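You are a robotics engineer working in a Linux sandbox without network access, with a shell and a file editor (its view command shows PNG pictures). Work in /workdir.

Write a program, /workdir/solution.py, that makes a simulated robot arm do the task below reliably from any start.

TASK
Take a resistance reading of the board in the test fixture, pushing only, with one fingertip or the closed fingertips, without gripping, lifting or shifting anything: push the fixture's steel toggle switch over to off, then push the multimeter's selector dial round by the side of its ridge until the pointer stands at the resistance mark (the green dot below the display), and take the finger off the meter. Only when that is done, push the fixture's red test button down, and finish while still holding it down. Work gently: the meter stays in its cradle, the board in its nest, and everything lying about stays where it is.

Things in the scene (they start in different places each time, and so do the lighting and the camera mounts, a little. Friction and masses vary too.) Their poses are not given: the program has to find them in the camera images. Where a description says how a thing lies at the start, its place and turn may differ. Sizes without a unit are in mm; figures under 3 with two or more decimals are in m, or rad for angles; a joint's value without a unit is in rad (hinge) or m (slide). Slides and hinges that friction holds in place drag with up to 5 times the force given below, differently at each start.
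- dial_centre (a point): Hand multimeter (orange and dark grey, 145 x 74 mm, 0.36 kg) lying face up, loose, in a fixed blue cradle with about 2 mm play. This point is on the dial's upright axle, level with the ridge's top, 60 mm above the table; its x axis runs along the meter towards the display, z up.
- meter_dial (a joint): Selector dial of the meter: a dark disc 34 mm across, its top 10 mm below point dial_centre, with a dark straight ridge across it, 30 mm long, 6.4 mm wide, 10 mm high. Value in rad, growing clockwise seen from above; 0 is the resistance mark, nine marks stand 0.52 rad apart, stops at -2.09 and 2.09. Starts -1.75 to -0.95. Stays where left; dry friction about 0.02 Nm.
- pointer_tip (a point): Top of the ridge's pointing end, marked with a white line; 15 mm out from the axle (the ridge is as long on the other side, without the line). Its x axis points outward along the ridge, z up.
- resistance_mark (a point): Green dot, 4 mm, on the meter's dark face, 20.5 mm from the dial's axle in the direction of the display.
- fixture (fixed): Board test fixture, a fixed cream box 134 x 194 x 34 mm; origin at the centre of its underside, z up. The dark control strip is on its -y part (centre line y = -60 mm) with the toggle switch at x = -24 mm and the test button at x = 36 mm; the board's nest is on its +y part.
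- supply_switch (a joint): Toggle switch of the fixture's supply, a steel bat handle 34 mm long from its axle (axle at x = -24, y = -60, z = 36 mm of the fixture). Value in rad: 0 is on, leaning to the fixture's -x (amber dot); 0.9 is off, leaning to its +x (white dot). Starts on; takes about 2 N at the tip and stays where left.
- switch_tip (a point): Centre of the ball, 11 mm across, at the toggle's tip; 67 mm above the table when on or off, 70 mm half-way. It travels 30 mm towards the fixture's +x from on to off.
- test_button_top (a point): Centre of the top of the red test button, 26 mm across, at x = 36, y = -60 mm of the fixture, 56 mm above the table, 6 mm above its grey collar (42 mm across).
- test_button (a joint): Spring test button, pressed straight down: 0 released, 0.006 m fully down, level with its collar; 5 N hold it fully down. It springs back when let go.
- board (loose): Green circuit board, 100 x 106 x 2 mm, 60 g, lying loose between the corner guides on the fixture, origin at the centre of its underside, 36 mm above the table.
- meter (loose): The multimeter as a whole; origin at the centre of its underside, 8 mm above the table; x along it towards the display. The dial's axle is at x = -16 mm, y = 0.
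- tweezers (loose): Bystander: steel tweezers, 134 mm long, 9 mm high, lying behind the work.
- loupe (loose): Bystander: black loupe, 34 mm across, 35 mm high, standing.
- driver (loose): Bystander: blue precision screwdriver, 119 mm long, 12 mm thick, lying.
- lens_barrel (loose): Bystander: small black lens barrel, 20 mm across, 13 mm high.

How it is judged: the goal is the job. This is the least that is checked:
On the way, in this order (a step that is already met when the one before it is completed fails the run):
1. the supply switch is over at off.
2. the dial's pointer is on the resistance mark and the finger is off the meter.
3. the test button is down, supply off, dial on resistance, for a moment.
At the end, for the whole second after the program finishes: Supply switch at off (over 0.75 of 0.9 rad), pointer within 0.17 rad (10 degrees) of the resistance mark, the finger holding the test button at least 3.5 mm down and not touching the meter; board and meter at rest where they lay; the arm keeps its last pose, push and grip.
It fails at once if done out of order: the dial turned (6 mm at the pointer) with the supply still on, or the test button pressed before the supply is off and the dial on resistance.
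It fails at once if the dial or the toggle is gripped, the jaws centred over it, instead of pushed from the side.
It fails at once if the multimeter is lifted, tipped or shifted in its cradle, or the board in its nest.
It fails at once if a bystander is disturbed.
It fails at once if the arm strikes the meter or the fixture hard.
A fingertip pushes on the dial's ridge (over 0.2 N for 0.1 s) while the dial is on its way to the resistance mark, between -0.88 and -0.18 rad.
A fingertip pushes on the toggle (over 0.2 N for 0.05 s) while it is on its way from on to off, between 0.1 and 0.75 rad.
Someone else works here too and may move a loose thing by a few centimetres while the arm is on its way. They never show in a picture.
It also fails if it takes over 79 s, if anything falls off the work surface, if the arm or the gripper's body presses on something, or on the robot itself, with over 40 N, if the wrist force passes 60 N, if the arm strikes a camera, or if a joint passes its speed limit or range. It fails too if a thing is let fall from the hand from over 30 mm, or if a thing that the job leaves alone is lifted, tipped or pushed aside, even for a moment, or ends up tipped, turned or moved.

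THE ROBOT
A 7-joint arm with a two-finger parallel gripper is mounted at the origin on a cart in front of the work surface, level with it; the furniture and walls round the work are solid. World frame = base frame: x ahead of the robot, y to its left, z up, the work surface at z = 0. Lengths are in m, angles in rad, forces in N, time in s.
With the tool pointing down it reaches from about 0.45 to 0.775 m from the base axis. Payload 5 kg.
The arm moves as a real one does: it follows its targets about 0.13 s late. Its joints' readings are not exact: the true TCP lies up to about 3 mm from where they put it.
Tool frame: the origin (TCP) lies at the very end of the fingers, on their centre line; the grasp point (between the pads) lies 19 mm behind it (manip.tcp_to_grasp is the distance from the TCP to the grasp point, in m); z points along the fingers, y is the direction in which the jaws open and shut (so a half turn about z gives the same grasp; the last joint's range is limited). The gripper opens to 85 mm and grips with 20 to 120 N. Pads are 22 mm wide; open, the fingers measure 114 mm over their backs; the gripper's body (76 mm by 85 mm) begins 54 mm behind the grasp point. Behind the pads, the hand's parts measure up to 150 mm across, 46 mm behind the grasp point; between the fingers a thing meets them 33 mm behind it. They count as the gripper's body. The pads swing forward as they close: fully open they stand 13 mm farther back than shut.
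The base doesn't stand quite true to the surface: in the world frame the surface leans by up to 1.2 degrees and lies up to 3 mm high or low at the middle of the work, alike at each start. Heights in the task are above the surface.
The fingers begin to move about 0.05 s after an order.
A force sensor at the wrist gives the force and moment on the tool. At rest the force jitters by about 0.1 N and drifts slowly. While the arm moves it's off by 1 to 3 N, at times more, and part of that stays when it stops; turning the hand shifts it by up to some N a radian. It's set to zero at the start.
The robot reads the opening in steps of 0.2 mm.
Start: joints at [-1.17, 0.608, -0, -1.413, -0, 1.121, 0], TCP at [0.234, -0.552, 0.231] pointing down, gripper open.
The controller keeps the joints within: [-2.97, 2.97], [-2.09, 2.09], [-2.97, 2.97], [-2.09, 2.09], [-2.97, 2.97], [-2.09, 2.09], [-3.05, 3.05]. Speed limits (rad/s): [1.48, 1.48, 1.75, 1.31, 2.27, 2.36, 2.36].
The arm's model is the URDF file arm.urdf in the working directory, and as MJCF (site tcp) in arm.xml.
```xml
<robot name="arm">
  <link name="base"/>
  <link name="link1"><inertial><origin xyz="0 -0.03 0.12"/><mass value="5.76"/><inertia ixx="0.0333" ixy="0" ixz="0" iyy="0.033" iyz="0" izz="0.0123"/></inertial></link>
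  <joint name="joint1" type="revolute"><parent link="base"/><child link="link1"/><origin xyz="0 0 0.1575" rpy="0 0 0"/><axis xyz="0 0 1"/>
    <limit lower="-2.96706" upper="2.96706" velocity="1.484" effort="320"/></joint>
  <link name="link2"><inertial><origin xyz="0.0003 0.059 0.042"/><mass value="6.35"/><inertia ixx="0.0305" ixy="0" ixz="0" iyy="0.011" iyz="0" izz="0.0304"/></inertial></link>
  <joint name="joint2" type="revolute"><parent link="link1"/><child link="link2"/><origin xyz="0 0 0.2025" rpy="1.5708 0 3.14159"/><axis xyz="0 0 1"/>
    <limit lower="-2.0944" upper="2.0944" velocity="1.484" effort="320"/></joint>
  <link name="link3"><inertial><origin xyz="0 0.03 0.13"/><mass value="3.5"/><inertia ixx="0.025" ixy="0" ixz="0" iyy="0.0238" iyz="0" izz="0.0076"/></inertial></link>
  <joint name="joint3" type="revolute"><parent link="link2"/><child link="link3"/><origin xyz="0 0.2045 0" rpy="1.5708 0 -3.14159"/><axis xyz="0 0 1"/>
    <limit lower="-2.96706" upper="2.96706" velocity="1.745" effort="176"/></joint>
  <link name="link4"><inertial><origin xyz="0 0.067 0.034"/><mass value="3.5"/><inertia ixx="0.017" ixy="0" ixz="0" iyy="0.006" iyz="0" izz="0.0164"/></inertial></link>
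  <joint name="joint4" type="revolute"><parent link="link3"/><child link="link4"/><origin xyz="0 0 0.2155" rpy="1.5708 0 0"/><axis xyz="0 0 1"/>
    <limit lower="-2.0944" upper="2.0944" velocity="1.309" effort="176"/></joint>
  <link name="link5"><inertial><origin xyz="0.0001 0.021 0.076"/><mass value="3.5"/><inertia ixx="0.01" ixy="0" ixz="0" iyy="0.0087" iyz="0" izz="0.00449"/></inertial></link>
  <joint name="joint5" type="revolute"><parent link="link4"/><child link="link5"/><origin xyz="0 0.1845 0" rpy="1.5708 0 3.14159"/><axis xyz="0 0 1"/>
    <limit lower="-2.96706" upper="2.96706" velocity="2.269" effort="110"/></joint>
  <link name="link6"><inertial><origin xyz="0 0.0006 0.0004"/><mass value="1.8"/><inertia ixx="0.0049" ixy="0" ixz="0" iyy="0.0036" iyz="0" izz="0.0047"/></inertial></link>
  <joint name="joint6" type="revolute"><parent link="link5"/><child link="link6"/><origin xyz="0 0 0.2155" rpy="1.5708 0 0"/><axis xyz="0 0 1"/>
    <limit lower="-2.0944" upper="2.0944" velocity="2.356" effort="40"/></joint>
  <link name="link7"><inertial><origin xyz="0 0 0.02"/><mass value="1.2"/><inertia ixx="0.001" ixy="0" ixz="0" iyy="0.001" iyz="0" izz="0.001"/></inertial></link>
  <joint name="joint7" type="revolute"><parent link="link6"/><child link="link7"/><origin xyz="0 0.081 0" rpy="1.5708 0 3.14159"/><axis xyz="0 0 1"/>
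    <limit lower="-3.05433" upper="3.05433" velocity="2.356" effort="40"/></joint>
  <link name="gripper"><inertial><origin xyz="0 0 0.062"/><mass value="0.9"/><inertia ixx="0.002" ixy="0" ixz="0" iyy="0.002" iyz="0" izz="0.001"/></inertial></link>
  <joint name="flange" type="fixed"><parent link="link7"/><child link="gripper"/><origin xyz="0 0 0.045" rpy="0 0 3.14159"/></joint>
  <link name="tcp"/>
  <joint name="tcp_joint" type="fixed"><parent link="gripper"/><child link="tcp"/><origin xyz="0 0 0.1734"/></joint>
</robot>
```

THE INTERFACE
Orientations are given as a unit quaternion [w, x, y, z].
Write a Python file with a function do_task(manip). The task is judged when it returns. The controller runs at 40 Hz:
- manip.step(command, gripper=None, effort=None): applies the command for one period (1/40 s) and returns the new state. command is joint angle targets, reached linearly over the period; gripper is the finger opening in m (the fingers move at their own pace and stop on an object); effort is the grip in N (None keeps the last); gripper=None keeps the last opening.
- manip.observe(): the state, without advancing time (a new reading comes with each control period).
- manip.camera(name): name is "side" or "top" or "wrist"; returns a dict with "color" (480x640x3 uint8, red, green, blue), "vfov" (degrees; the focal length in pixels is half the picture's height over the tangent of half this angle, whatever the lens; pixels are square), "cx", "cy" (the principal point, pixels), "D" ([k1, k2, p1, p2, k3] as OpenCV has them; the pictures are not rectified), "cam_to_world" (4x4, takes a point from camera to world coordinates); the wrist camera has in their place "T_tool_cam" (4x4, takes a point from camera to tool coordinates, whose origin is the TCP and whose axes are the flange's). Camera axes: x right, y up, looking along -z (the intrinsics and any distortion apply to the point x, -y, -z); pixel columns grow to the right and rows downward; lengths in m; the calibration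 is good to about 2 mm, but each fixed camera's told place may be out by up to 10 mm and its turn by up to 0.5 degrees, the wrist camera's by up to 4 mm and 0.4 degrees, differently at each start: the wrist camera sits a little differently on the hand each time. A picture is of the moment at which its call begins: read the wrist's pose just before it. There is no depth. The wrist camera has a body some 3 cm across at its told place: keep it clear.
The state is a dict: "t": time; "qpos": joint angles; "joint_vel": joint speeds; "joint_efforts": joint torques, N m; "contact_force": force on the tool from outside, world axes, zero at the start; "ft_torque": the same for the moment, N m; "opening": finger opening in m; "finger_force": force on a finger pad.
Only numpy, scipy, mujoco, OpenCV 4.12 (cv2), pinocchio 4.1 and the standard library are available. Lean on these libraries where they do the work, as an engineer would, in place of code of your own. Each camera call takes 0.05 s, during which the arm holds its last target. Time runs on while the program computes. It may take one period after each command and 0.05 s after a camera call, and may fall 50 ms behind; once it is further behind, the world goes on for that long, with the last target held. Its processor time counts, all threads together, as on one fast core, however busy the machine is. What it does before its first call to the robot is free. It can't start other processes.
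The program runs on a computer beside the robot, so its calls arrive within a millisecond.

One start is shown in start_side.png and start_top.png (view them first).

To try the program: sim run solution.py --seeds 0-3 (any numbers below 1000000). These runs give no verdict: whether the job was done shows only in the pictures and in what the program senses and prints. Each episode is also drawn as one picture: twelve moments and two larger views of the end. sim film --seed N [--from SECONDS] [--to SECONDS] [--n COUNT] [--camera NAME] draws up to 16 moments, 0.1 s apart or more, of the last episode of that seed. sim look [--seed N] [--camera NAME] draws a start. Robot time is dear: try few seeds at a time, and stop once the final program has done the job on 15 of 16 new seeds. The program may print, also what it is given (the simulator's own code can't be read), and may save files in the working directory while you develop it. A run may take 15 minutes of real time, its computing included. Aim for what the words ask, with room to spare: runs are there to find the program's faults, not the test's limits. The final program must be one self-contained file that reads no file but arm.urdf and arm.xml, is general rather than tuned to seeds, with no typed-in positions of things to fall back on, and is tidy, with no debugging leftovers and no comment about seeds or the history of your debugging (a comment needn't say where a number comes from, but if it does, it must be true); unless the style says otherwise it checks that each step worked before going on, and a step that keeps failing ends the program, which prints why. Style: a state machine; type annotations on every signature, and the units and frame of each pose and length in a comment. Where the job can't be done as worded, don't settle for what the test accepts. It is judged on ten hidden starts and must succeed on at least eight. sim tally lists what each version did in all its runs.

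```bash
cd /workdir; ls -la; cat arm.xml; sim --help; nproc
```

View /workdir/start_side.png

View /workdir/start_top.png

```text
total 980
drwxr-xr-x  3 agent agent   4096 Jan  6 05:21 .
drwxr-xr-x 23 root  root    4096 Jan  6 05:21 ..
-rw-r--r--  1 agent agent   3293 Jan  1  1970 arm.urdf
-rw-r--r--  1 agent agent   2247 Jan  1  1970 arm.xml
drwxr-xr-x  2 agent agent   4096 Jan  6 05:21 pics
-rw-r--r--  1 agent agent 513825 Jan  1  1970 start_side.png
-rw-r--r--  1 agent agent 463306 Jan  1  1970 start_top.png
<mujoco model="arm">
  <compiler angle="radian" eulerseq="XYZ"/>
  <worldbody>
    <body name="link1" pos="0 0 0.1575" euler="0 0 0">
      <joint name="joint1" axis="0 0 1" range="-2.96706 2.96706" armature="6.59"/>
      <inertial pos="0 -0.03 0.12" mass="5.76" fullinertia="0.0333 0.033 0.0123 0 0 0"/>
      <body name="link2" pos="0 0 0.2025" euler="1.5708 0 3.14159">
        <joint name="joint2" axis="0 0 1" range="-2.0944 2.0944" armature="6.58"/>
        <inertial pos="0.0003 0.059 0.042" mass="6.35" fullinertia="0.0305 0.011 0.0304 0 0 0"/>
        <body name="link3" pos="0 0.2045 0" euler="1.5708 0 -3.14159">
          <joint name="joint3" axis="0 0 1" range="-2.96706 2.96706" armature="3.12"/>
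          <inertial pos="0 0.03 0.13" mass="3.5" fullinertia="0.025 0.0238 0.0076 0 0 0"/>
          <body name="link4" pos="0 0 0.2155" euler="1.5708 0 0">
            <joint name="joint4" axis="0 0 1" range="-2.0944 2.0944" armature="3.12"/>
            <inertial pos="0 0.067 0.034" mass="3.5" fullinertia="0.017 0.006 0.0164 0 0 0"/>
            <body name="link5" pos="0 0.1845 0" euler="1.5708 0 3.14159">
              <joint name="joint5" axis="0 0 1" range="-2.96706 2.96706" armature="1.76"/>
              <inertial pos="0.0001 0.021 0.076" mass="3.5" fullinertia="0.01 0.0087 0.00449 0 0 0"/>
              <body name="link6" pos="0 0 0.2155" euler="1.5708 0 0">
                <joint name="joint6" axis="0 0 1" range="-2.0944 2.0944" armature="0.512"/>
                <inertial pos="0 0.0006 0.0004" mass="1.8" fullinertia="0.0049 0.0036 0.0047 0 0 0"/>
                <body name="link7" pos="0 0.081 0" euler="1.5708 0 3.14159">
                  <joint name="joint7" axis="0 0 1" range="-3.05433 3.05433" armature="0.504"/>
                  <inertial pos="0 0 0.02" mass="1.2" fullinertia="0.001 0.001 0.001 0 0 0"/>
                  <body name="gripper" pos="0 0 0.045" euler="0 0 3.14159">
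                    <inertial pos="0 0 0.062" mass="0.9" diaginertia="0.002 0.002 0.001"/>
                    <site name="tcp" pos="0 0 0.1734"/>
                  </body>
                </body>
              </body>
            </body>
          </body>
        </body>
      </body>
    </body>
  </worldbody>
</mujoco>usage: sim [-h] {run,look,film,tally} ...

positional arguments:
  {run,look,film,tally}

options:
  -h, --help            show this help message and exit
4
```

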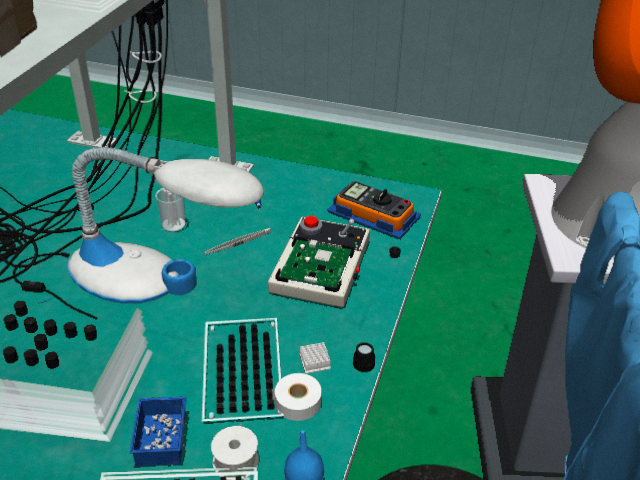

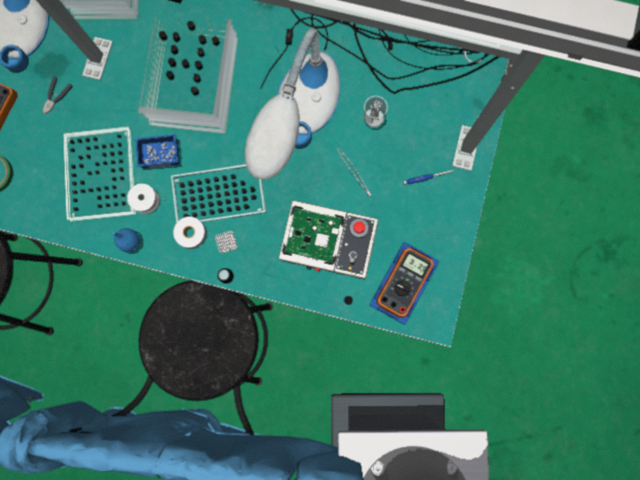

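```bash
cd /workdir; sim run --help; sim look --help; sim film --help; for s in 1 2 3; do sim look --seed $s; done; sim look --seed 1 --camera wrist; ls pics; python -c "import matplotlib" 
```

```text
usage: sim run [-h] [--seeds SEEDS] [--film] program

positional arguments:
  program

options:
  -h, --help     show this help message and exit
  --seeds SEEDS
  --film
usage: sim look [-h] [--seed SEED] [--camera CAMERA]

options:
  -h, --help       show this help message and exit
  --seed SEED
  --camera CAMERA
usage: sim film [-h] [--seed SEED] [--from START] [--to STOP] [--n N]
                [--camera CAMERA]

options:
  -h, --help       show this help message and exit
  --seed SEED
  --from START
  --to STOP
  --n N
  --camera CAMERA
picture: /workdir/pics/look_1.png
picture: /workdir/pics/look_2.png
picture: /workdir/pics/look_3.png
picture: /workdir/pics/look_4.png
look_1.png
look_2.png
look_3.png
look_4.png
Traceback (most recent call last):
  File "<string>", line 1, in <module>
    import matplotlib
ModuleNotFoundError: No module named 'matplotlib'
```

View /workdir/pics/look_1.png

View /workdir/pics/look_2.png

View /workdir/pics/look_4.png

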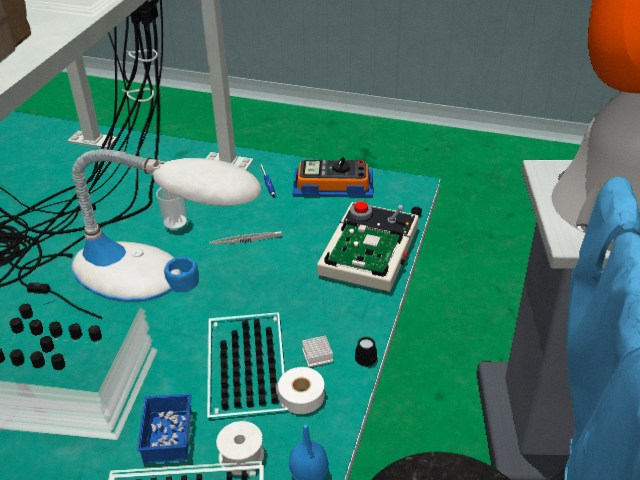

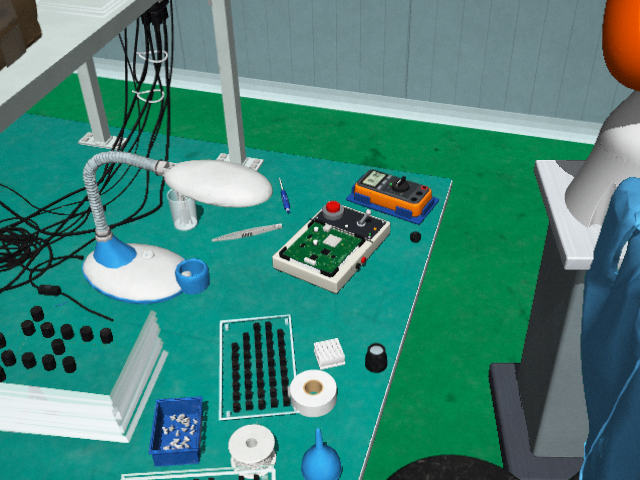

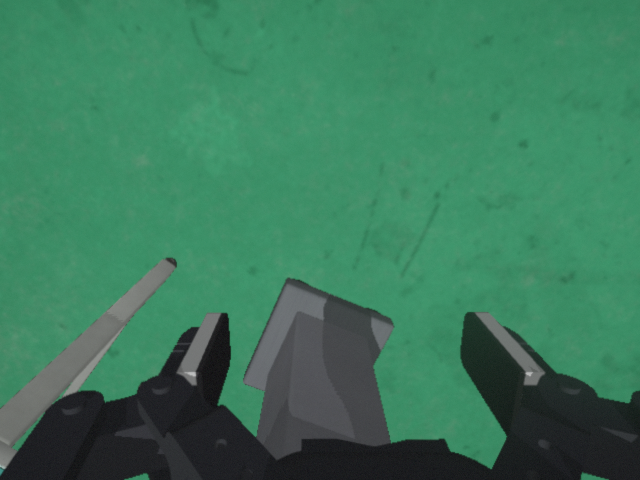

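```bash
cd /workdir; mkdir -p dev; cat > dev/p0.py <<'E'
import numpy as np, cv2, pickle, time, os
def do_task(manip):
    s=manip.observe(); print(s)
    d={}
    for n in ("top","side","wrist"):
        c=manip.camera(n); d[n]=c
        print(n,{k:(np.round(v,4) if k!='color' else 0) for k,v in c.items()})
    for i in range(50): s=manip.step(s['qpos'] if i==0 else q, gripper=0.0); q=s['qpos'] if i==0 else q
    d['closed']=manip.camera('wrist'); print(s, [a for a in dir(manip) if a[0]!='_'], manip.tcp_to_grasp)
    pickle.dump(d,open('dev/p0.pkl','wb'))
    cv2.imwrite('dev/closed.png',d['closed']['color'][...,::-1])
E
sim run dev/p0.py --seeds 0; for s in 1 2 3 4 5 6 7 8 9 10 11 12; do sim look --seed $s --camera top; done
```

```text
seed 0: ran (2.75 s)
  peaks (forces smoothed over 0.04 s; joint_speed as a share of its limit): {'wrist_N': 0.09, 'joint_speed': 0.0}
  printed:
    {'t': 0.0, 'qpos': array([-1.17000125e+00,  6.07799496e-01,  2.56540717e-06, -1.41319915e+00,
           -1.24591615e-08,  1.12059726e+00,  2.29722461e-06]), 'joint_vel': array([-9.53754082e-04, -5.03341231e-04, -9.68972130e-04, -5.77551493e-04,
            4.28813801e-04,  8.04103416e-04,  1.72712171e-06]), 'joint_efforts': array([ 1.15731273e+00, -5.81993799e+01,  6.39770443e-02,  2.39255056e+01,
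           -5.87920261e-01, -2.91574914e-03,  4.83574882e-03]), 'contact_force': array([0., 0., 0.]), 'ft_torque': array([-0.00276809, -0.0017905 , -0.00416364]), 'finger_force': 0.0, 'opening': 0.08536}
    top {'color': 0, 'vfov': np.float64(41.2651), 'cx': np.float64(324.7268), 'cy': np.float64(245.5785), 'D': array([-0.0187,  0.    ,  0.    ,  0.    ,  0.    ]), 'cam_to_world': array([[-1.0000e-04,  9.9340e-01, -1.1460e-01,  4.1940e-01],
           [-1.0000e+00,  4.0000e-04,  4.9000e-03,  2.0530e-01],
           [ 5.0000e-03,  1.1460e-01,  9.9340e-01,  1.4241e+00],
           [ 0.0000e+00,  0.0000e+00,  0.0000e+00,  1.0000e+00]])}
    side {'color': 0, 'vfov': np.float64(34.6519), 'cx': np.float64(329.4943), 'cy': np.float64(229.7813), 'D': array([0.0439, 0.    , 0.    , 0.    , 0.    ]), 'cam_to_world': array([[-0.9991,  0.0344, -0.0238,  0.5214],
           [-0.0398, -0.6085,  0.7925,  1.2236],
           [ 0.0128,  0.7928,  0.6094,  0.8786],
           [ 0.    ,  0.    ,  0.    ,  1.    ]])}
    wrist {'color': 0, 'vfov': np.float64(62.6297), 'cx': np.float64(306.8161), 'cy': np.float64(236.9687), 'D': array([0.0273, 0.    , 0.    , 0.    , 0.    ]), 'T_tool_cam': array([[ 1.000e-03,  9.551e-01,  2.964e-01,  7.450e-02],
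           [ 1.000e+00, -1.000e-03, -1.000e-04, -1.570e-02],
           [ 2.000e-04,  2.964e-01, -9.551e-01, -1.431e-01],
           [ 0.000e+00,  0.000e+00,  0.000e+00,  1.000e+00]])}
    {'t': 1.4, 'qpos': array([-1.16999832e+00,  6.07802401e-01,  2.16497207e-06, -1.41320057e+00,
            7.78809442e-07,  1.12060078e+00, -3.47449658e-06]), 'joint_vel': array([ 5.62936786e-04,  1.82145170e-04,  3.18404200e-04,  3.46470744e-05,
           -4.03214787e-04,  8.33570119e-04, -7.10937097e-05]), 'joint_efforts': array([ 1.16608825e+00, -5.82008868e+01,  6.11677493e-02,  2.39296636e+01,
           -5.96402034e-01,  7.64090867e-03, -3.95416336e-03]), 'contact_force': array([ 0.09263505, -0.01681445, -0.09804831]), 'ft_torque': array([7.39795806e-03, 8.69784073e-05, 3.94139849e-04]), 'finger_force': 0.0, 'opening': 0.0} ['PlanningError', 'camera', 'observe', 'step', 'tcp_to_grasp'] 0.0187
seed 0 drawn, picture: /workdir/pics/film_1_0.png
1 run
picture: /workdir/pics/look_5.png
picture: /workdir/pics/look_6.png
picture: /workdir/pics/look_7.png
picture: /workdir/pics/look_8.png
picture: /workdir/pics/look_9.png
picture: /workdir/pics/look_10.png
picture: /workdir/pics/look_11.png
picture: /workdir/pics/look_12.png
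picture: /workdir/pics/look_13.png
picture: /workdir/pics/look_14.png
picture: /workdir/pics/look_15.png
picture: /workdir/pics/look_16.png
```

```bash
cd /workdir; cat > dev/m.py <<'E'
import cv2,numpy as np
ims=[cv2.resize(cv2.imread(f'pics/look_{i}.png')[130:360,220:500],None,fx=1.7,fy=1.7,interpolation=cv2.INTER_CUBIC) for i in range(5,17)]
cv2.imwrite('dev/m.png',np.vstack([np.hstack(ims[i:i+4]) for i in (0,4,8)]))
E
python dev/m.py
```

View /workdir/dev/m.png

View /workdir/dev/closed.png

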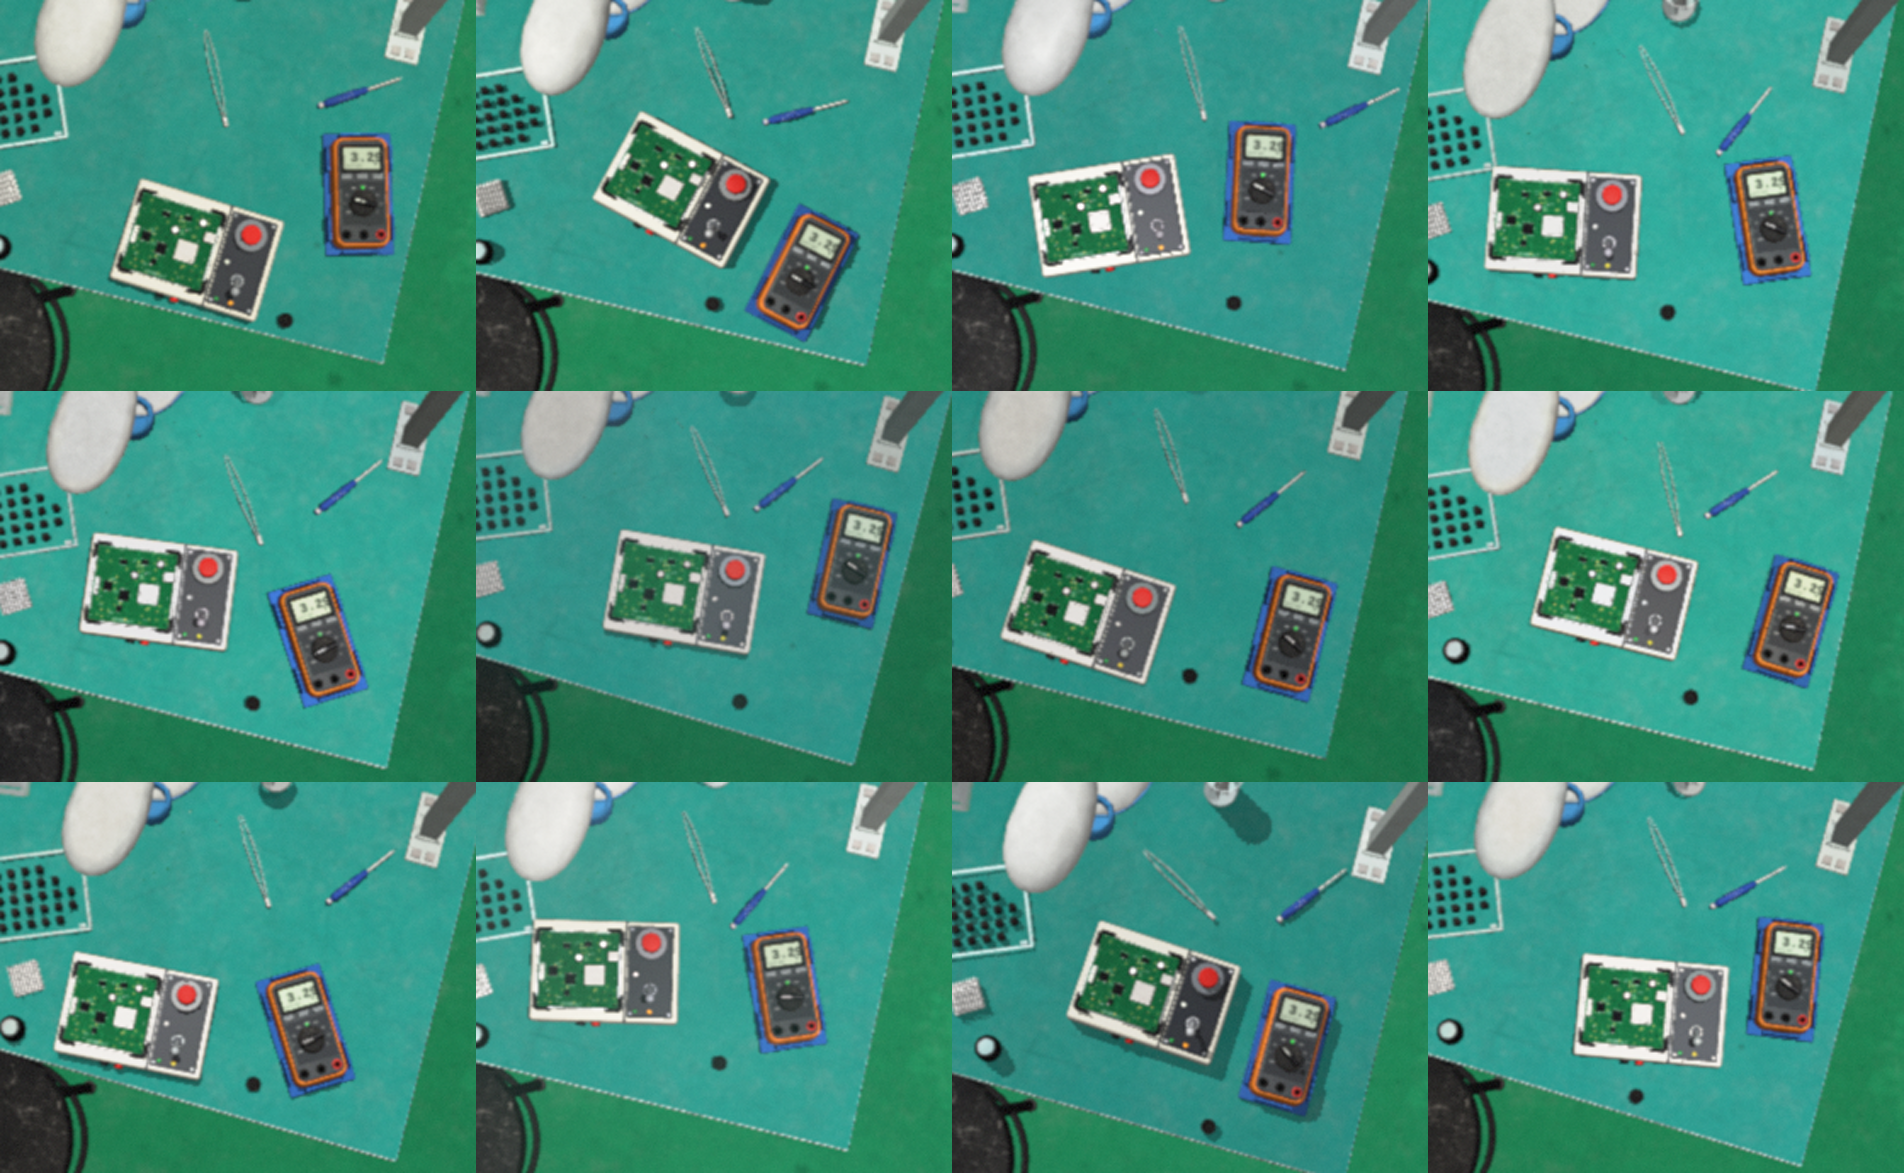

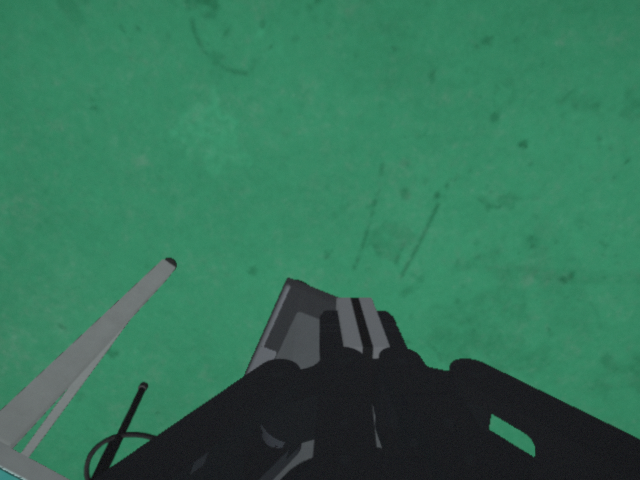

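```bash
cd /workdir; cat > dev/lib.py <<'E'
import numpy as np, cv2, pickle, pinocchio as pin
M=pin.buildModelFromUrdf('arm.urdf'); D=M.createData(); F=M.getFrameId('tcp')
def fk(q):
    pin.framesForwardKinematics(M,D,np.asarray(q,float)); return D.oMf[F].homogeneous.copy()
def down(yaw):
    c,s=np.cos(yaw),np.sin(yaw); return np.array([[c,s,0],[s,-c,0],[0,0,-1.]])
def ik(p,yaw,q):
    q=q.copy(); R=down(yaw); fr=[0,1,3,4,5,6]
    for i in range(30):
        T=fk(q); e=np.r_[p-T[:3,3],pin.log3(R@T[:3,:3].T)]
        if np.abs(e).max()<1e-6: break
        J=pin.computeFrameJacobian(M,D,q,F,pin.LOCAL_WORLD_ALIGNED)[:,fr]
        q[fr]+=np.linalg.solve(J,e)
    return q
def K(c):
    f=240/np.tan(np.radians(c['vfov'])/2); return np.array([[f,0,c['cx']],[0,f,c['cy']],[0,0,1]])
FL=np.diag([1,-1,-1,1.])
def proj(c,T,P):
    W=np.linalg.inv(T@FL); P=np.asarray(P,float).reshape(-1,3); p=P@W[:3,:3].T+W[:3,3]
    x=p[:,:2]/p[:,2:]; r2=(x**2).sum(1,keepdims=True); x=x*(1+c['D'][0]*r2); k=K(c)
    return x*k[0,0]+k[:2,2]
def back(c,T,uv,z):
    x=cv2.undistortPoints(np.array(uv,float).reshape(-1,1,2),K(c),np.array(c['D'])).reshape(-1,2)
    T=T@FL; d=np.c_[x,np.ones(len(x))]@T[:3,:3].T
    return T[:3,3]+d*((z-T[2,3])/d[:,2])[:,None]
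E
cat > dev/p1.py <<'E'
import sys; sys.path.insert(0,'dev')
E
cat dev/lib.py > dev/p1.py; cat >> dev/p1.py <<'E'
def do_task(m):
    s=m.observe(); q=s['qpos'].copy(); T=fk(q); st=dict(q=q,p=T[:3,3],yaw=np.arctan2(T[1,0],T[0,0])); print(st)
    def go(p,yaw,dur,g=0.0):
        n=int(dur*40); p=np.array(p); p0,y0=st['p'],st['yaw']
        for i in range(1,n+1):
            u=i/n; u=u**3*(10-15*u+6*u*u)
            st['q']=ik(p0+(p-p0)*u,y0+(yaw-y0)*u,st['q']); m.step(st['q'],gripper=g)
        st['p'],st['yaw']=p,yaw
        for i in range(16): m.step(st['q'])
    shots=[]
    def shot():
        s=m.observe(); c=m.camera('wrist'); c['q']=s['qpos']; c['open']=s['opening']; shots.append(c); print(np.round(s['qpos'],2),np.round(s['contact_force'],2), np.round((fk(s['qpos'])[:3,3]-st['p'])*1e3,2))
    top=m.camera('top'); side=m.camera('side'); h=cv2.cvtColor(top['color'],cv2.COLOR_RGB2HSV)
    def big(mask):
        mask[:180]=0; mask[350:]=0; mask[:,:250]=0; mask[:,470:]=0
        n,l,s,c=cv2.connectedComponentsWithStats(mask.astype('u1')); return c[1+s[1:,4].argmax()]
    b=back(top,top['cam_to_world'],big(((h[...,0]<5)|(h[...,0]>172))&(h[...,1]>130)&(h[...,2]>130)),.056)[0]
    d=back(top,top['cam_to_world'],big((h[...,0]>5)&(h[...,0]<20)&(h[...,1]>110)&(h[...,2]>90)),.045)[0]
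    print(b,d); y0=st['yaw']
    def view(c,z,yaw,dur,back=0.03):
        go([c[0]-back*np.cos(yaw),c[1]-back*np.sin(yaw),z],yaw,dur); shot()
    view(b-[.03,0,0],0.2,0,4)
    view(b-[.03,0,0],0.1,0,1.5)
    view(b-[.03,0,0],0.1,-1.57,2.5)
    view(d-[.016,0,0],0.1,-1.57,1.5)
    view(d-[.016,0,0],0.1,0,2.5)
    view(d-[.016,0,0],0.08,0,1,0.01)
    pickle.dump((top,side,shots),open('dev/p1.pkl','wb'))
    ims=[c['color'][...,::-1] for c in shots]
    cv2.imwrite('dev/m.png',np.vstack([np.hstack(ims[:3]),np.hstack(ims[3:])]))
E
python -c "
import sys; sys.path.insert(0,'dev')
from lib import *
q=np.array([-1.17,0.608,0,-1.413,0,1.121,0]);T=fk(q);print(T.round(3),np.arctan2(T[1,0],T[0,0]))
d=pickle.load(open('dev/p0.pkl','rb'))
for z in (.1,.15,.2,.25): print(back(d['top'],d['top']['cam_to_world'],[[272,135],[265,178]],z).round(3), back(d['side'],d['side']['cam_to_world'],[[210,182],[262,190]],z).round(3))
"
```

```text
[[ 0.39  -0.921 -0.     0.234]
 [-0.921 -0.39   0.    -0.552]
 [-0.    -0.    -1.     0.231]
 [ 0.     0.     0.     1.   ]] -1.169997579821002
[[0.81  0.311 0.1  ]
 [0.716 0.325 0.1  ]] [[0.772 0.082 0.1  ]
 [0.676 0.102 0.1  ]]
[[0.795 0.307 0.15 ]
 [0.705 0.321 0.15 ]] [[0.756 0.156 0.15 ]
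 [0.666 0.174 0.15 ]]
[[0.78  0.303 0.2  ]
 [0.694 0.316 0.2  ]] [[0.74  0.229 0.2  ]
 [0.656 0.246 0.2  ]]
[[0.765 0.299 0.25 ]
 [0.682 0.312 0.25 ]] [[0.724 0.302 0.25 ]
 [0.646 0.318 0.25 ]]
```

```bash
cd /workdir; sim run dev/p1.py --seeds 1
```

View /workdir/dev/m.png

```text
seed 1: ran (17.1 s)
  peaks (forces smoothed over 0.04 s; joint_speed as a share of its limit): {'wrist_N': 0.75, 'joint_speed': 0.53}
  printed:
    {'q': array([-1.16999972e+00,  6.07800901e-01,  4.27168406e-07, -1.41320068e+00,
            4.20662164e-07,  1.12060131e+00, -7.33335295e-07]), 'p': array([ 0.23408532, -0.55243704,  0.23131851]), 'yaw': np.float64(-1.1699963949155248)}
    [0.48933885 0.0962612  0.056     ] [ 0.53379209 -0.03655046  0.045     ]
    [ 0.22  0.33  0.   -1.95 -0.    0.87  0.22] [ 0.7   2.15 -0.1 ] [-0. -0. -0.]
    [ 0.22  0.52 -0.   -2.   -0.    0.62  0.22] [ 0.4   2.01 -0.07] [-0. -0.  0.]
    [ 0.27  0.57  0.   -1.9  -0.    0.67  1.84] [-0.44 -0.27 -0.06] [ 0. -0.  0.]
    [-0.01  0.64 -0.   -1.77 -0.    0.73  1.56] [-0.22 -0.07 -0.31] [-0.  0.  0.]
    [-0.07  0.59  0.   -1.86 -0.    0.69 -0.07] [ 0.82  2.2  -0.13] [ 0.  0. -0.]
    [-0.07  0.66  0.   -1.8  -0.    0.68 -0.07] [ 0.63  1.84 -0.06] [-0. -0.  0.]
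seed 1 drawn, picture: /workdir/pics/film_2_1.png
1 run
```

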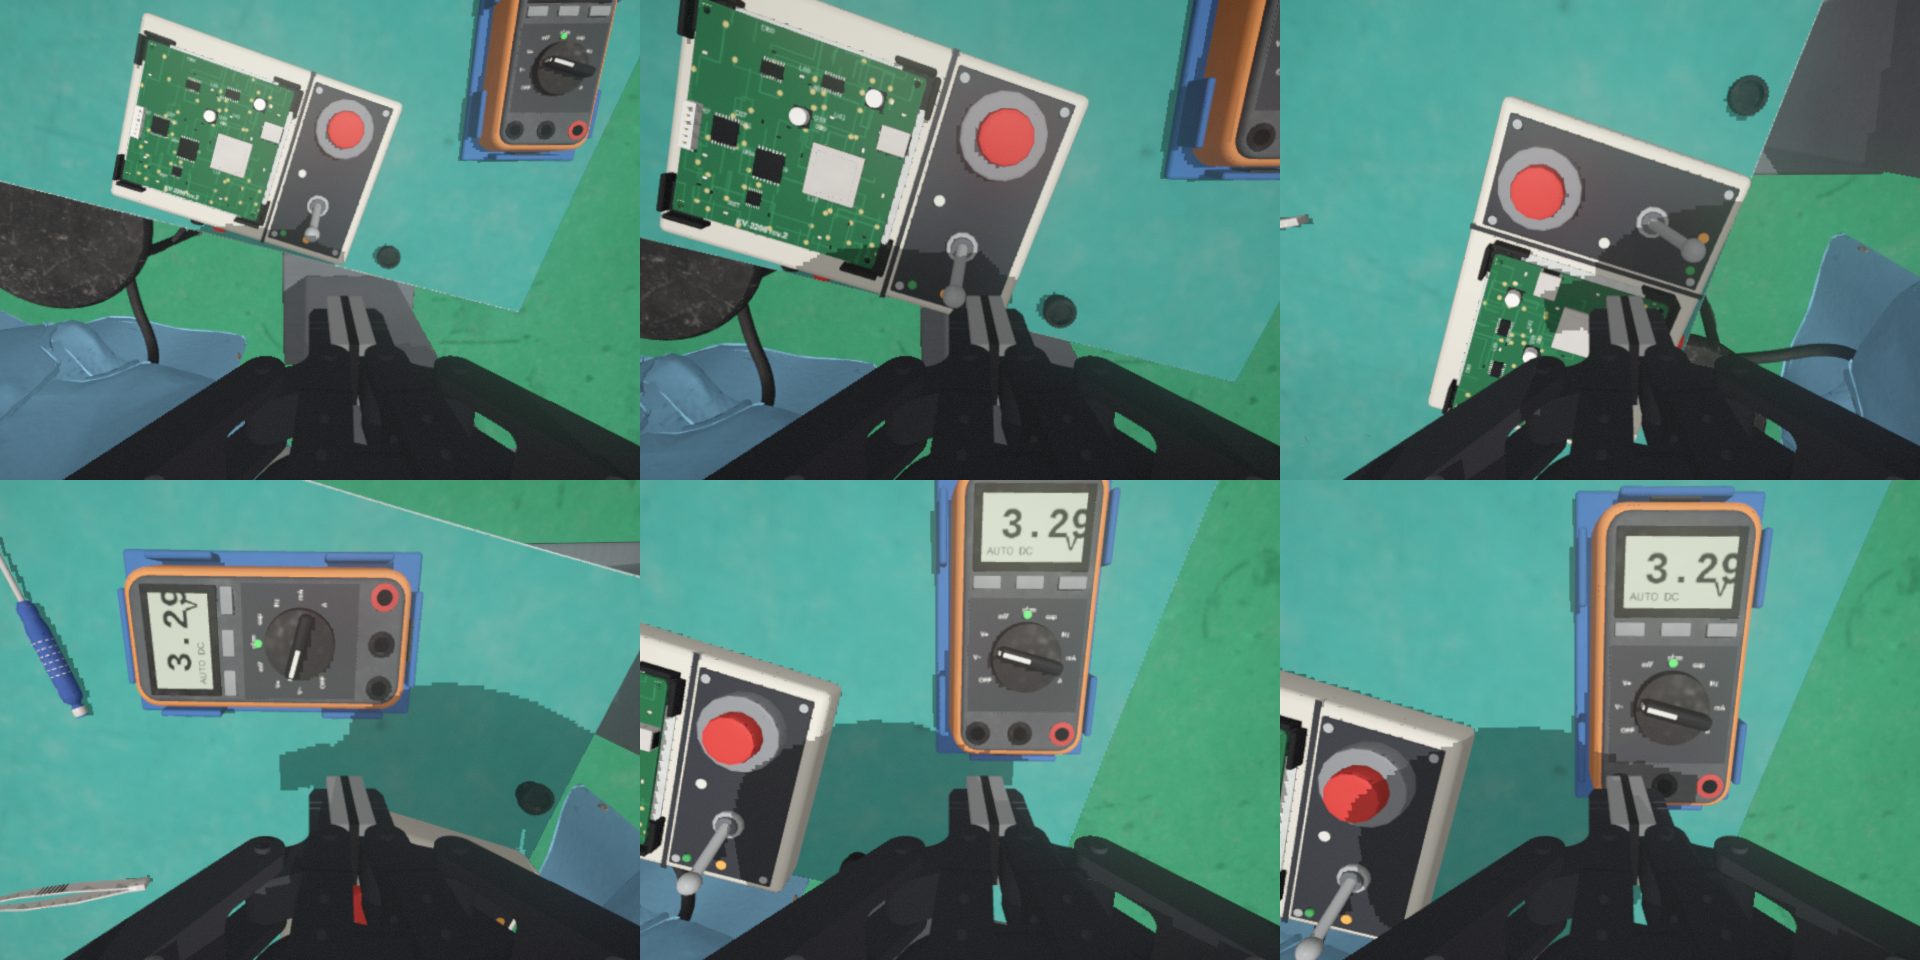

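```bash
cd /workdir; cat > dev/z.py <<'E'
import sys; sys.path.insert(0,'dev')
from lib import *
top,side,sh=pickle.load(open('dev/p1.pkl','rb'))
def crop(c,x,y,w,h,f): return cv2.resize(c['color'][y:y+h,x:x+w,::-1],None,fx=f,fy=f,interpolation=cv2.INTER_CUBIC)
c=sh[3]; print(c['T_tool_cam'].round(4)); print(proj(c,c['T_tool_cam'],[[.011,0,0],[.011,.008,0],[.011,-.008,0],[.011,0,-.01]]))
d=pickle.load(open('dev/p0.pkl','rb'))['closed']; print(proj(d,d['T_tool_cam'],[[.011,0,0],[.011,.008,0],[.011,-.008,0]]))
cv2.imwrite('dev/m.png',np.vstack([np.hstack([crop(sh[5],300,130,180,150,5),crop(sh[3],300,280,90,75,10)]),np.hstack([crop(sh[2],190,80,300,250,3),crop(d,310,280,90,75,10)])]))
E
python dev/z.py
```

View /workdir/dev/m.png

```text
[[ 1.000e-03  9.551e-01  2.964e-01  7.450e-02]
 [ 1.000e+00 -1.000e-03 -1.000e-04 -1.570e-02]
 [ 2.000e-04  2.964e-01 -9.551e-01 -1.431e-01]
 [ 0.000e+00  0.000e+00  0.000e+00  1.000e+00]]
[[346.64628523 283.44631979]
 [366.9812601  283.48260545]
 [326.32835674 283.41674846]
 [349.25806438 294.52083042]]
[[346.64931569 283.44268968]
 [366.98373168 283.47897398]
 [326.33194645 283.41311882]]
```

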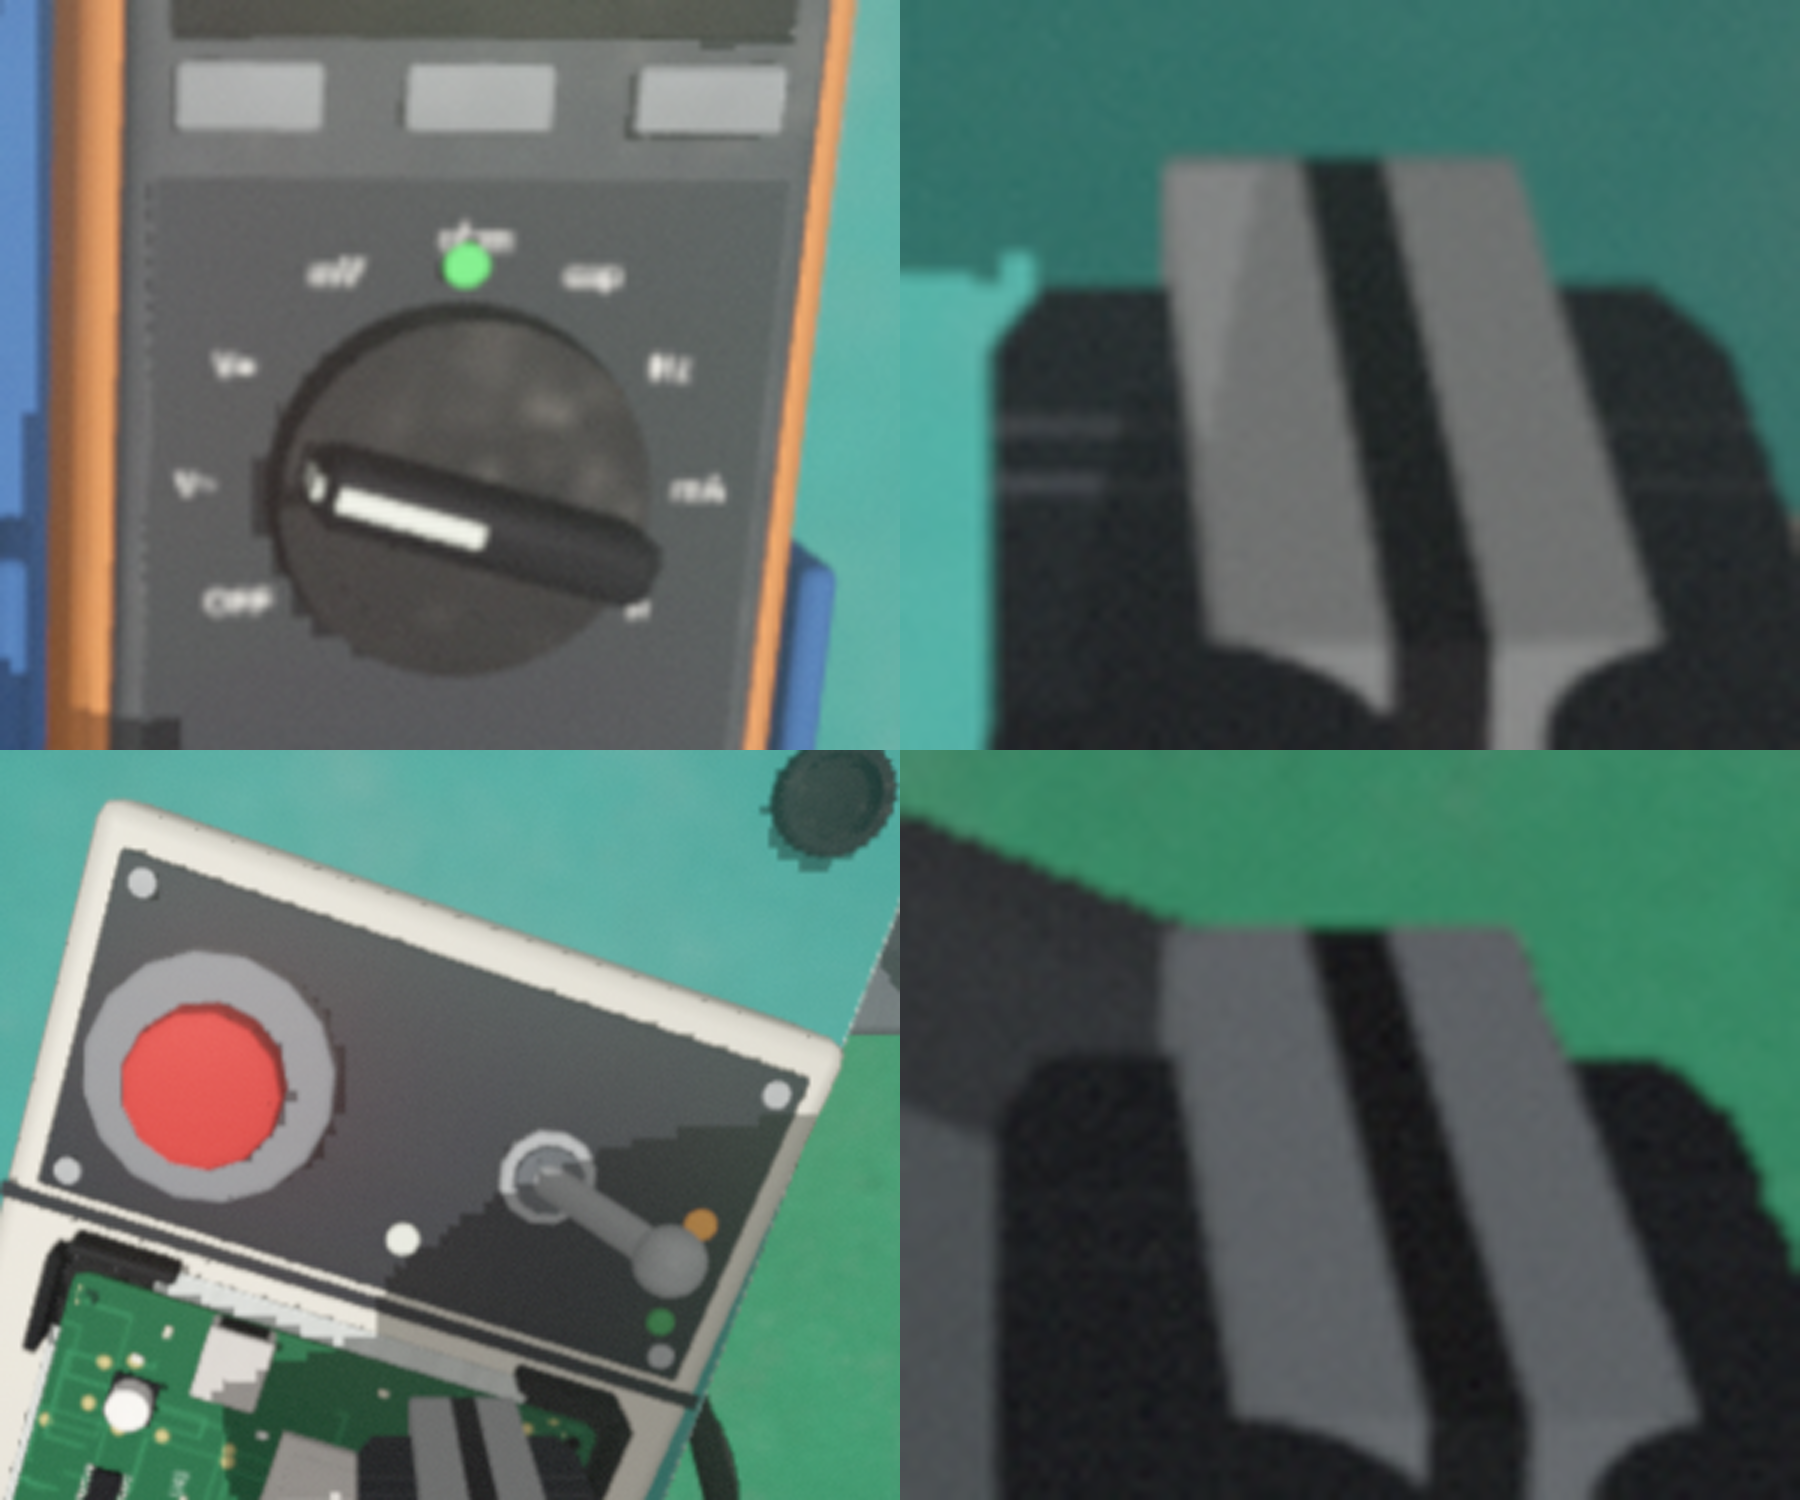

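```bash
cd /workdir; cat > dev/ba.py <<'E'
import sys; sys.path.insert(0,'dev')
from lib import *
from scipy.optimize import least_squares
top,side,sh=pickle.load(open('dev/p1.pkl','rb'))
# hand-picked seeds (name: z guess, radius mm, channel, {view: pixel})
L={'button':(.053,13,'r',{0:(346,130),1:(366,137),2:(257,192),4:(91,257),5:(75,312)}),
'white':(.035,3,'w',{0:(302,173),1:(299,201),2:(324,243),4:(61,303),5:(44,356)}),
's++':(.035,2.5,'w',{0:(319,90),1:(324,77),2:(212,220),4:(65,198),5:(50,240)}),
's+-':(.035,2.5,'w',{0:(389,113),1:(434,112),2:(237,124),4:(163,228),5:(153,278)}),
's--':(.035,2.5,'w',{2:(449,195),4:(123,400)}),
's-+':(.035,2.5,'w',{1:(259,286),2:(410,282),4:(35,378),5:(18,432)}),
'amber':(.035,3,'r',{2:(423,238),4:(81,385),5:(66,439)}),
'green':(.048,2,'g',{0:(564,36),3:(257,164),4:(387,134),5:(393,183)}),
'jack':(.047,6,'r',{0:(578,130),3:(385,117),4:(421,254),5:(430,306)}),
'lcd':(.047,30,'w',{3:(180,163),4:(394,47),5:(400,92)}),
'b1':(.048,8,'w',{3:(229,203),4:(347,102),5:(350,149)}),
'b2':(.048,8,'w',{3:(228,162),4:(390,102),5:(396,149)}),
'b3':(.048,8,'w',{3:(226,120),4:(432,103),5:(442,150)}),
'line':(.06,7,'w',{3:(295,183),4:(377,179),5:(382,233)}),
}
def chan(im,k):
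    im=im.astype('f4'); r,g,b=im[...,0],im[...,1],im[...,2]
    return {'r':(r-b)/(r+b+20),'g':(g-r)/(g+r+20),'w':im.min(2)}[k]
obs=[]
for i,(n,(z,r,k,v)) in enumerate(L.items()):
    for j,(u,w) in v.items():
        R=int(r*2.3+6); x0,y0=max(u-R,0),max(w-R,0); a=chan(sh[j]['color'][y0:w+R,x0:u+R],k)
        a=cv2.resize(a,None,fx=4,fy=4,interpolation=cv2.INTER_CUBIC); a=cv2.normalize(a,None,0,255,cv2.NORM_MINMAX).astype('u1')
        m=cv2.threshold(a,0,1,cv2.THRESH_OTSU)[1]
        cs=[cv2.moments(cv2.convexHull(c)) for c in cv2.findContours(m,cv2.RETR_EXTERNAL,cv2.CHAIN_APPROX_NONE)[0]]
        ps=[(np.array([c['m10'],c['m01']])/c['m00']+.5)/4-.5+[x0,y0] for c in cs if c['m00']>50]
        p=min(ps,key=lambda p:np.hypot(*(p-[u,w]))); obs.append((i,j,p))
Ts=[fk(c['q']) for c in sh]; X0=sh[0]['T_tool_cam']
P0=np.array([back(sh[j],Ts[j]@X0,v[j],z)[0] for (z,r,k,v) in L.values() for j in [list(v)[-1]]])
def X(x):
    A=X0.copy(); A[:3,3]+=x[:3]; A[:3,:3]=pin.exp3(x[3:6])@A[:3,:3]; return A
def res(x):
    P=x[6:].reshape(-1,3); A=X(x)
    return np.r_[np.concatenate([proj(sh[j],Ts[j]@A,P[i])[0]-p for i,j,p in obs])/.3,x[:3]/.003,x[3:6]/.004]
r=least_squares(res,np.r_[np.zeros(6),P0.ravel()],loss='soft_l1',x_scale=1e-3)
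print(r.x[:3]*1e3,np.degrees(r.x[3:6])); print(np.sqrt(np.diag(np.linalg.inv(r.jac.T@r.jac)))[:6]*1e3)
for (i,j,p),e in zip(obs,r.fun.reshape(-1,2)*.3): print(list(L)[i],j,e.round(2),end='; ')
P=dict(zip(L,r.x[6:].reshape(-1,3)*1e3)); print()
def loc(o,ex,off,names):
    ex=ex/np.linalg.norm(ex[:2]); R=np.array([[ex[0],ex[1],0],[-ex[1],ex[0],0],[0,0,1]])
    for n in names: print(n,(R@(P[n]-o*[1,1,0])+off).round(1))
loc(P['button'],P['s++']+P['s+-']-P['s--']-P['s-+'],[36,-60,0],list(L)[:7])
loc(P['green'],P['lcd']-P['green'],[20.5,0,0],list(L)[7:])
A=X(r.x); print(proj(sh[0],A,[.011,0,0])); print([back(sh[0],A,[[326.3,295.3],[361,295.3]],z)*1e3 for z in (0,-.003)])
E
python dev/ba.py
```

```text
[2.64987174e+00 1.63643734e+00 5.92409933e-04] [ 0.01571635  0.07515278 -0.05488914]
[0.28670472 0.20718562 3.00000005 0.89610838 1.29214933 0.82964297]
button 0 [-0.11  0.1 ]; button 1 [0.18 0.39]; button 2 [-0.27  0.13]; button 4 [-0.13 -0.03]; button 5 [ 0.15 -0.11]; white 0 [-0.07  0.17]; white 1 [0.36 0.19]; white 2 [ 0.06 -0.04]; white 4 [-0.31 -0.17]; white 5 [-0.01 -0.22]; s++ 0 [-0.31 -0.08]; s++ 1 [ 0.02 -0.02]; s++ 2 [ 0.06 -0.16]; s++ 4 [ 0.2  -0.82]; s++ 5 [-0.17  9.46]; s+- 0 [-1.3   0.58]; s+- 1 [-4.28 -0.71]; s+- 2 [-3.61 -3.49]; s+- 4 [0.15 0.1 ]; s+- 5 [0.05 1.19]; s-- 2 [ 0.08 -0.1 ]; s-- 4 [-0.13 -0.1 ]; s-+ 1 [0.46 0.29]; s-+ 2 [-0.07  0.39]; s-+ 4 [-0.79  0.13]; s-+ 5 [ 0.38 -0.8 ]; amber 2 [-0.11  0.2 ]; amber 4 [ 0.02 -0.03]; amber 5 [0.19 0.14]; green 0 [0.09 0.24]; green 3 [-0.03  0.04]; green 4 [-0.02 -0.02]; green 5 [-0.01 -0.08]; jack 0 [ 0.08 -1.87]; jack 3 [ 0.23 -0.12]; jack 4 [-0.16  0.15]; jack 5 [-0.06 -0.12]; lcd 3 [0.43 0.28]; lcd 4 [0.15 0.08]; lcd 5 [ 0.08 -0.5 ]; b1 3 [0.11 0.08]; b1 4 [-0.03 -0.02]; b1 5 [ 0.1  -0.07]; b2 3 [0.06 0.02]; b2 4 [-0.01 -0.06]; b2 5 [0.03 0.01]; b3 3 [0.14 0.07]; b3 4 [ 0.   -0.06]; b3 5 [ 0.07 -0.05]; line 3 [-0.22 -0.24]; line 4 [-0.25 -0.04]; line 5 [0.01 0.28]; 
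button [ 36.  -60.   58.3]
white [ -4.5 -41.3  42.5]
s++ [ 55.6 -34.3  40.8]
s+- [ 57.2 -86.9  45.9]
s-- [-56.2 -86.1  43.7]
s-+ [-56.2 -35.1  43.9]
amber [-53.3 -60.8  43.5]
green [20.5  0.  46.8]
jack [-39.8 -23.4  46.6]
lcd [59.1 -0.  43.2]
b1 [34.9 20.1 46.8]
b2 [35.3  0.1 46.8]
b3 [ 35.6 -20.   46.8]
line [ 2.3  6.9 66. ]
[[342.25170823 290.1688222 ]]
[array([[ 8.75836136, -6.27498434,  0.        ],
       [ 8.79935642,  7.50403181,  0.        ]]), array([[10.19350484, -6.43871184, -3.        ],
       [10.2336402 ,  7.05134616, -3.        ]])]
```

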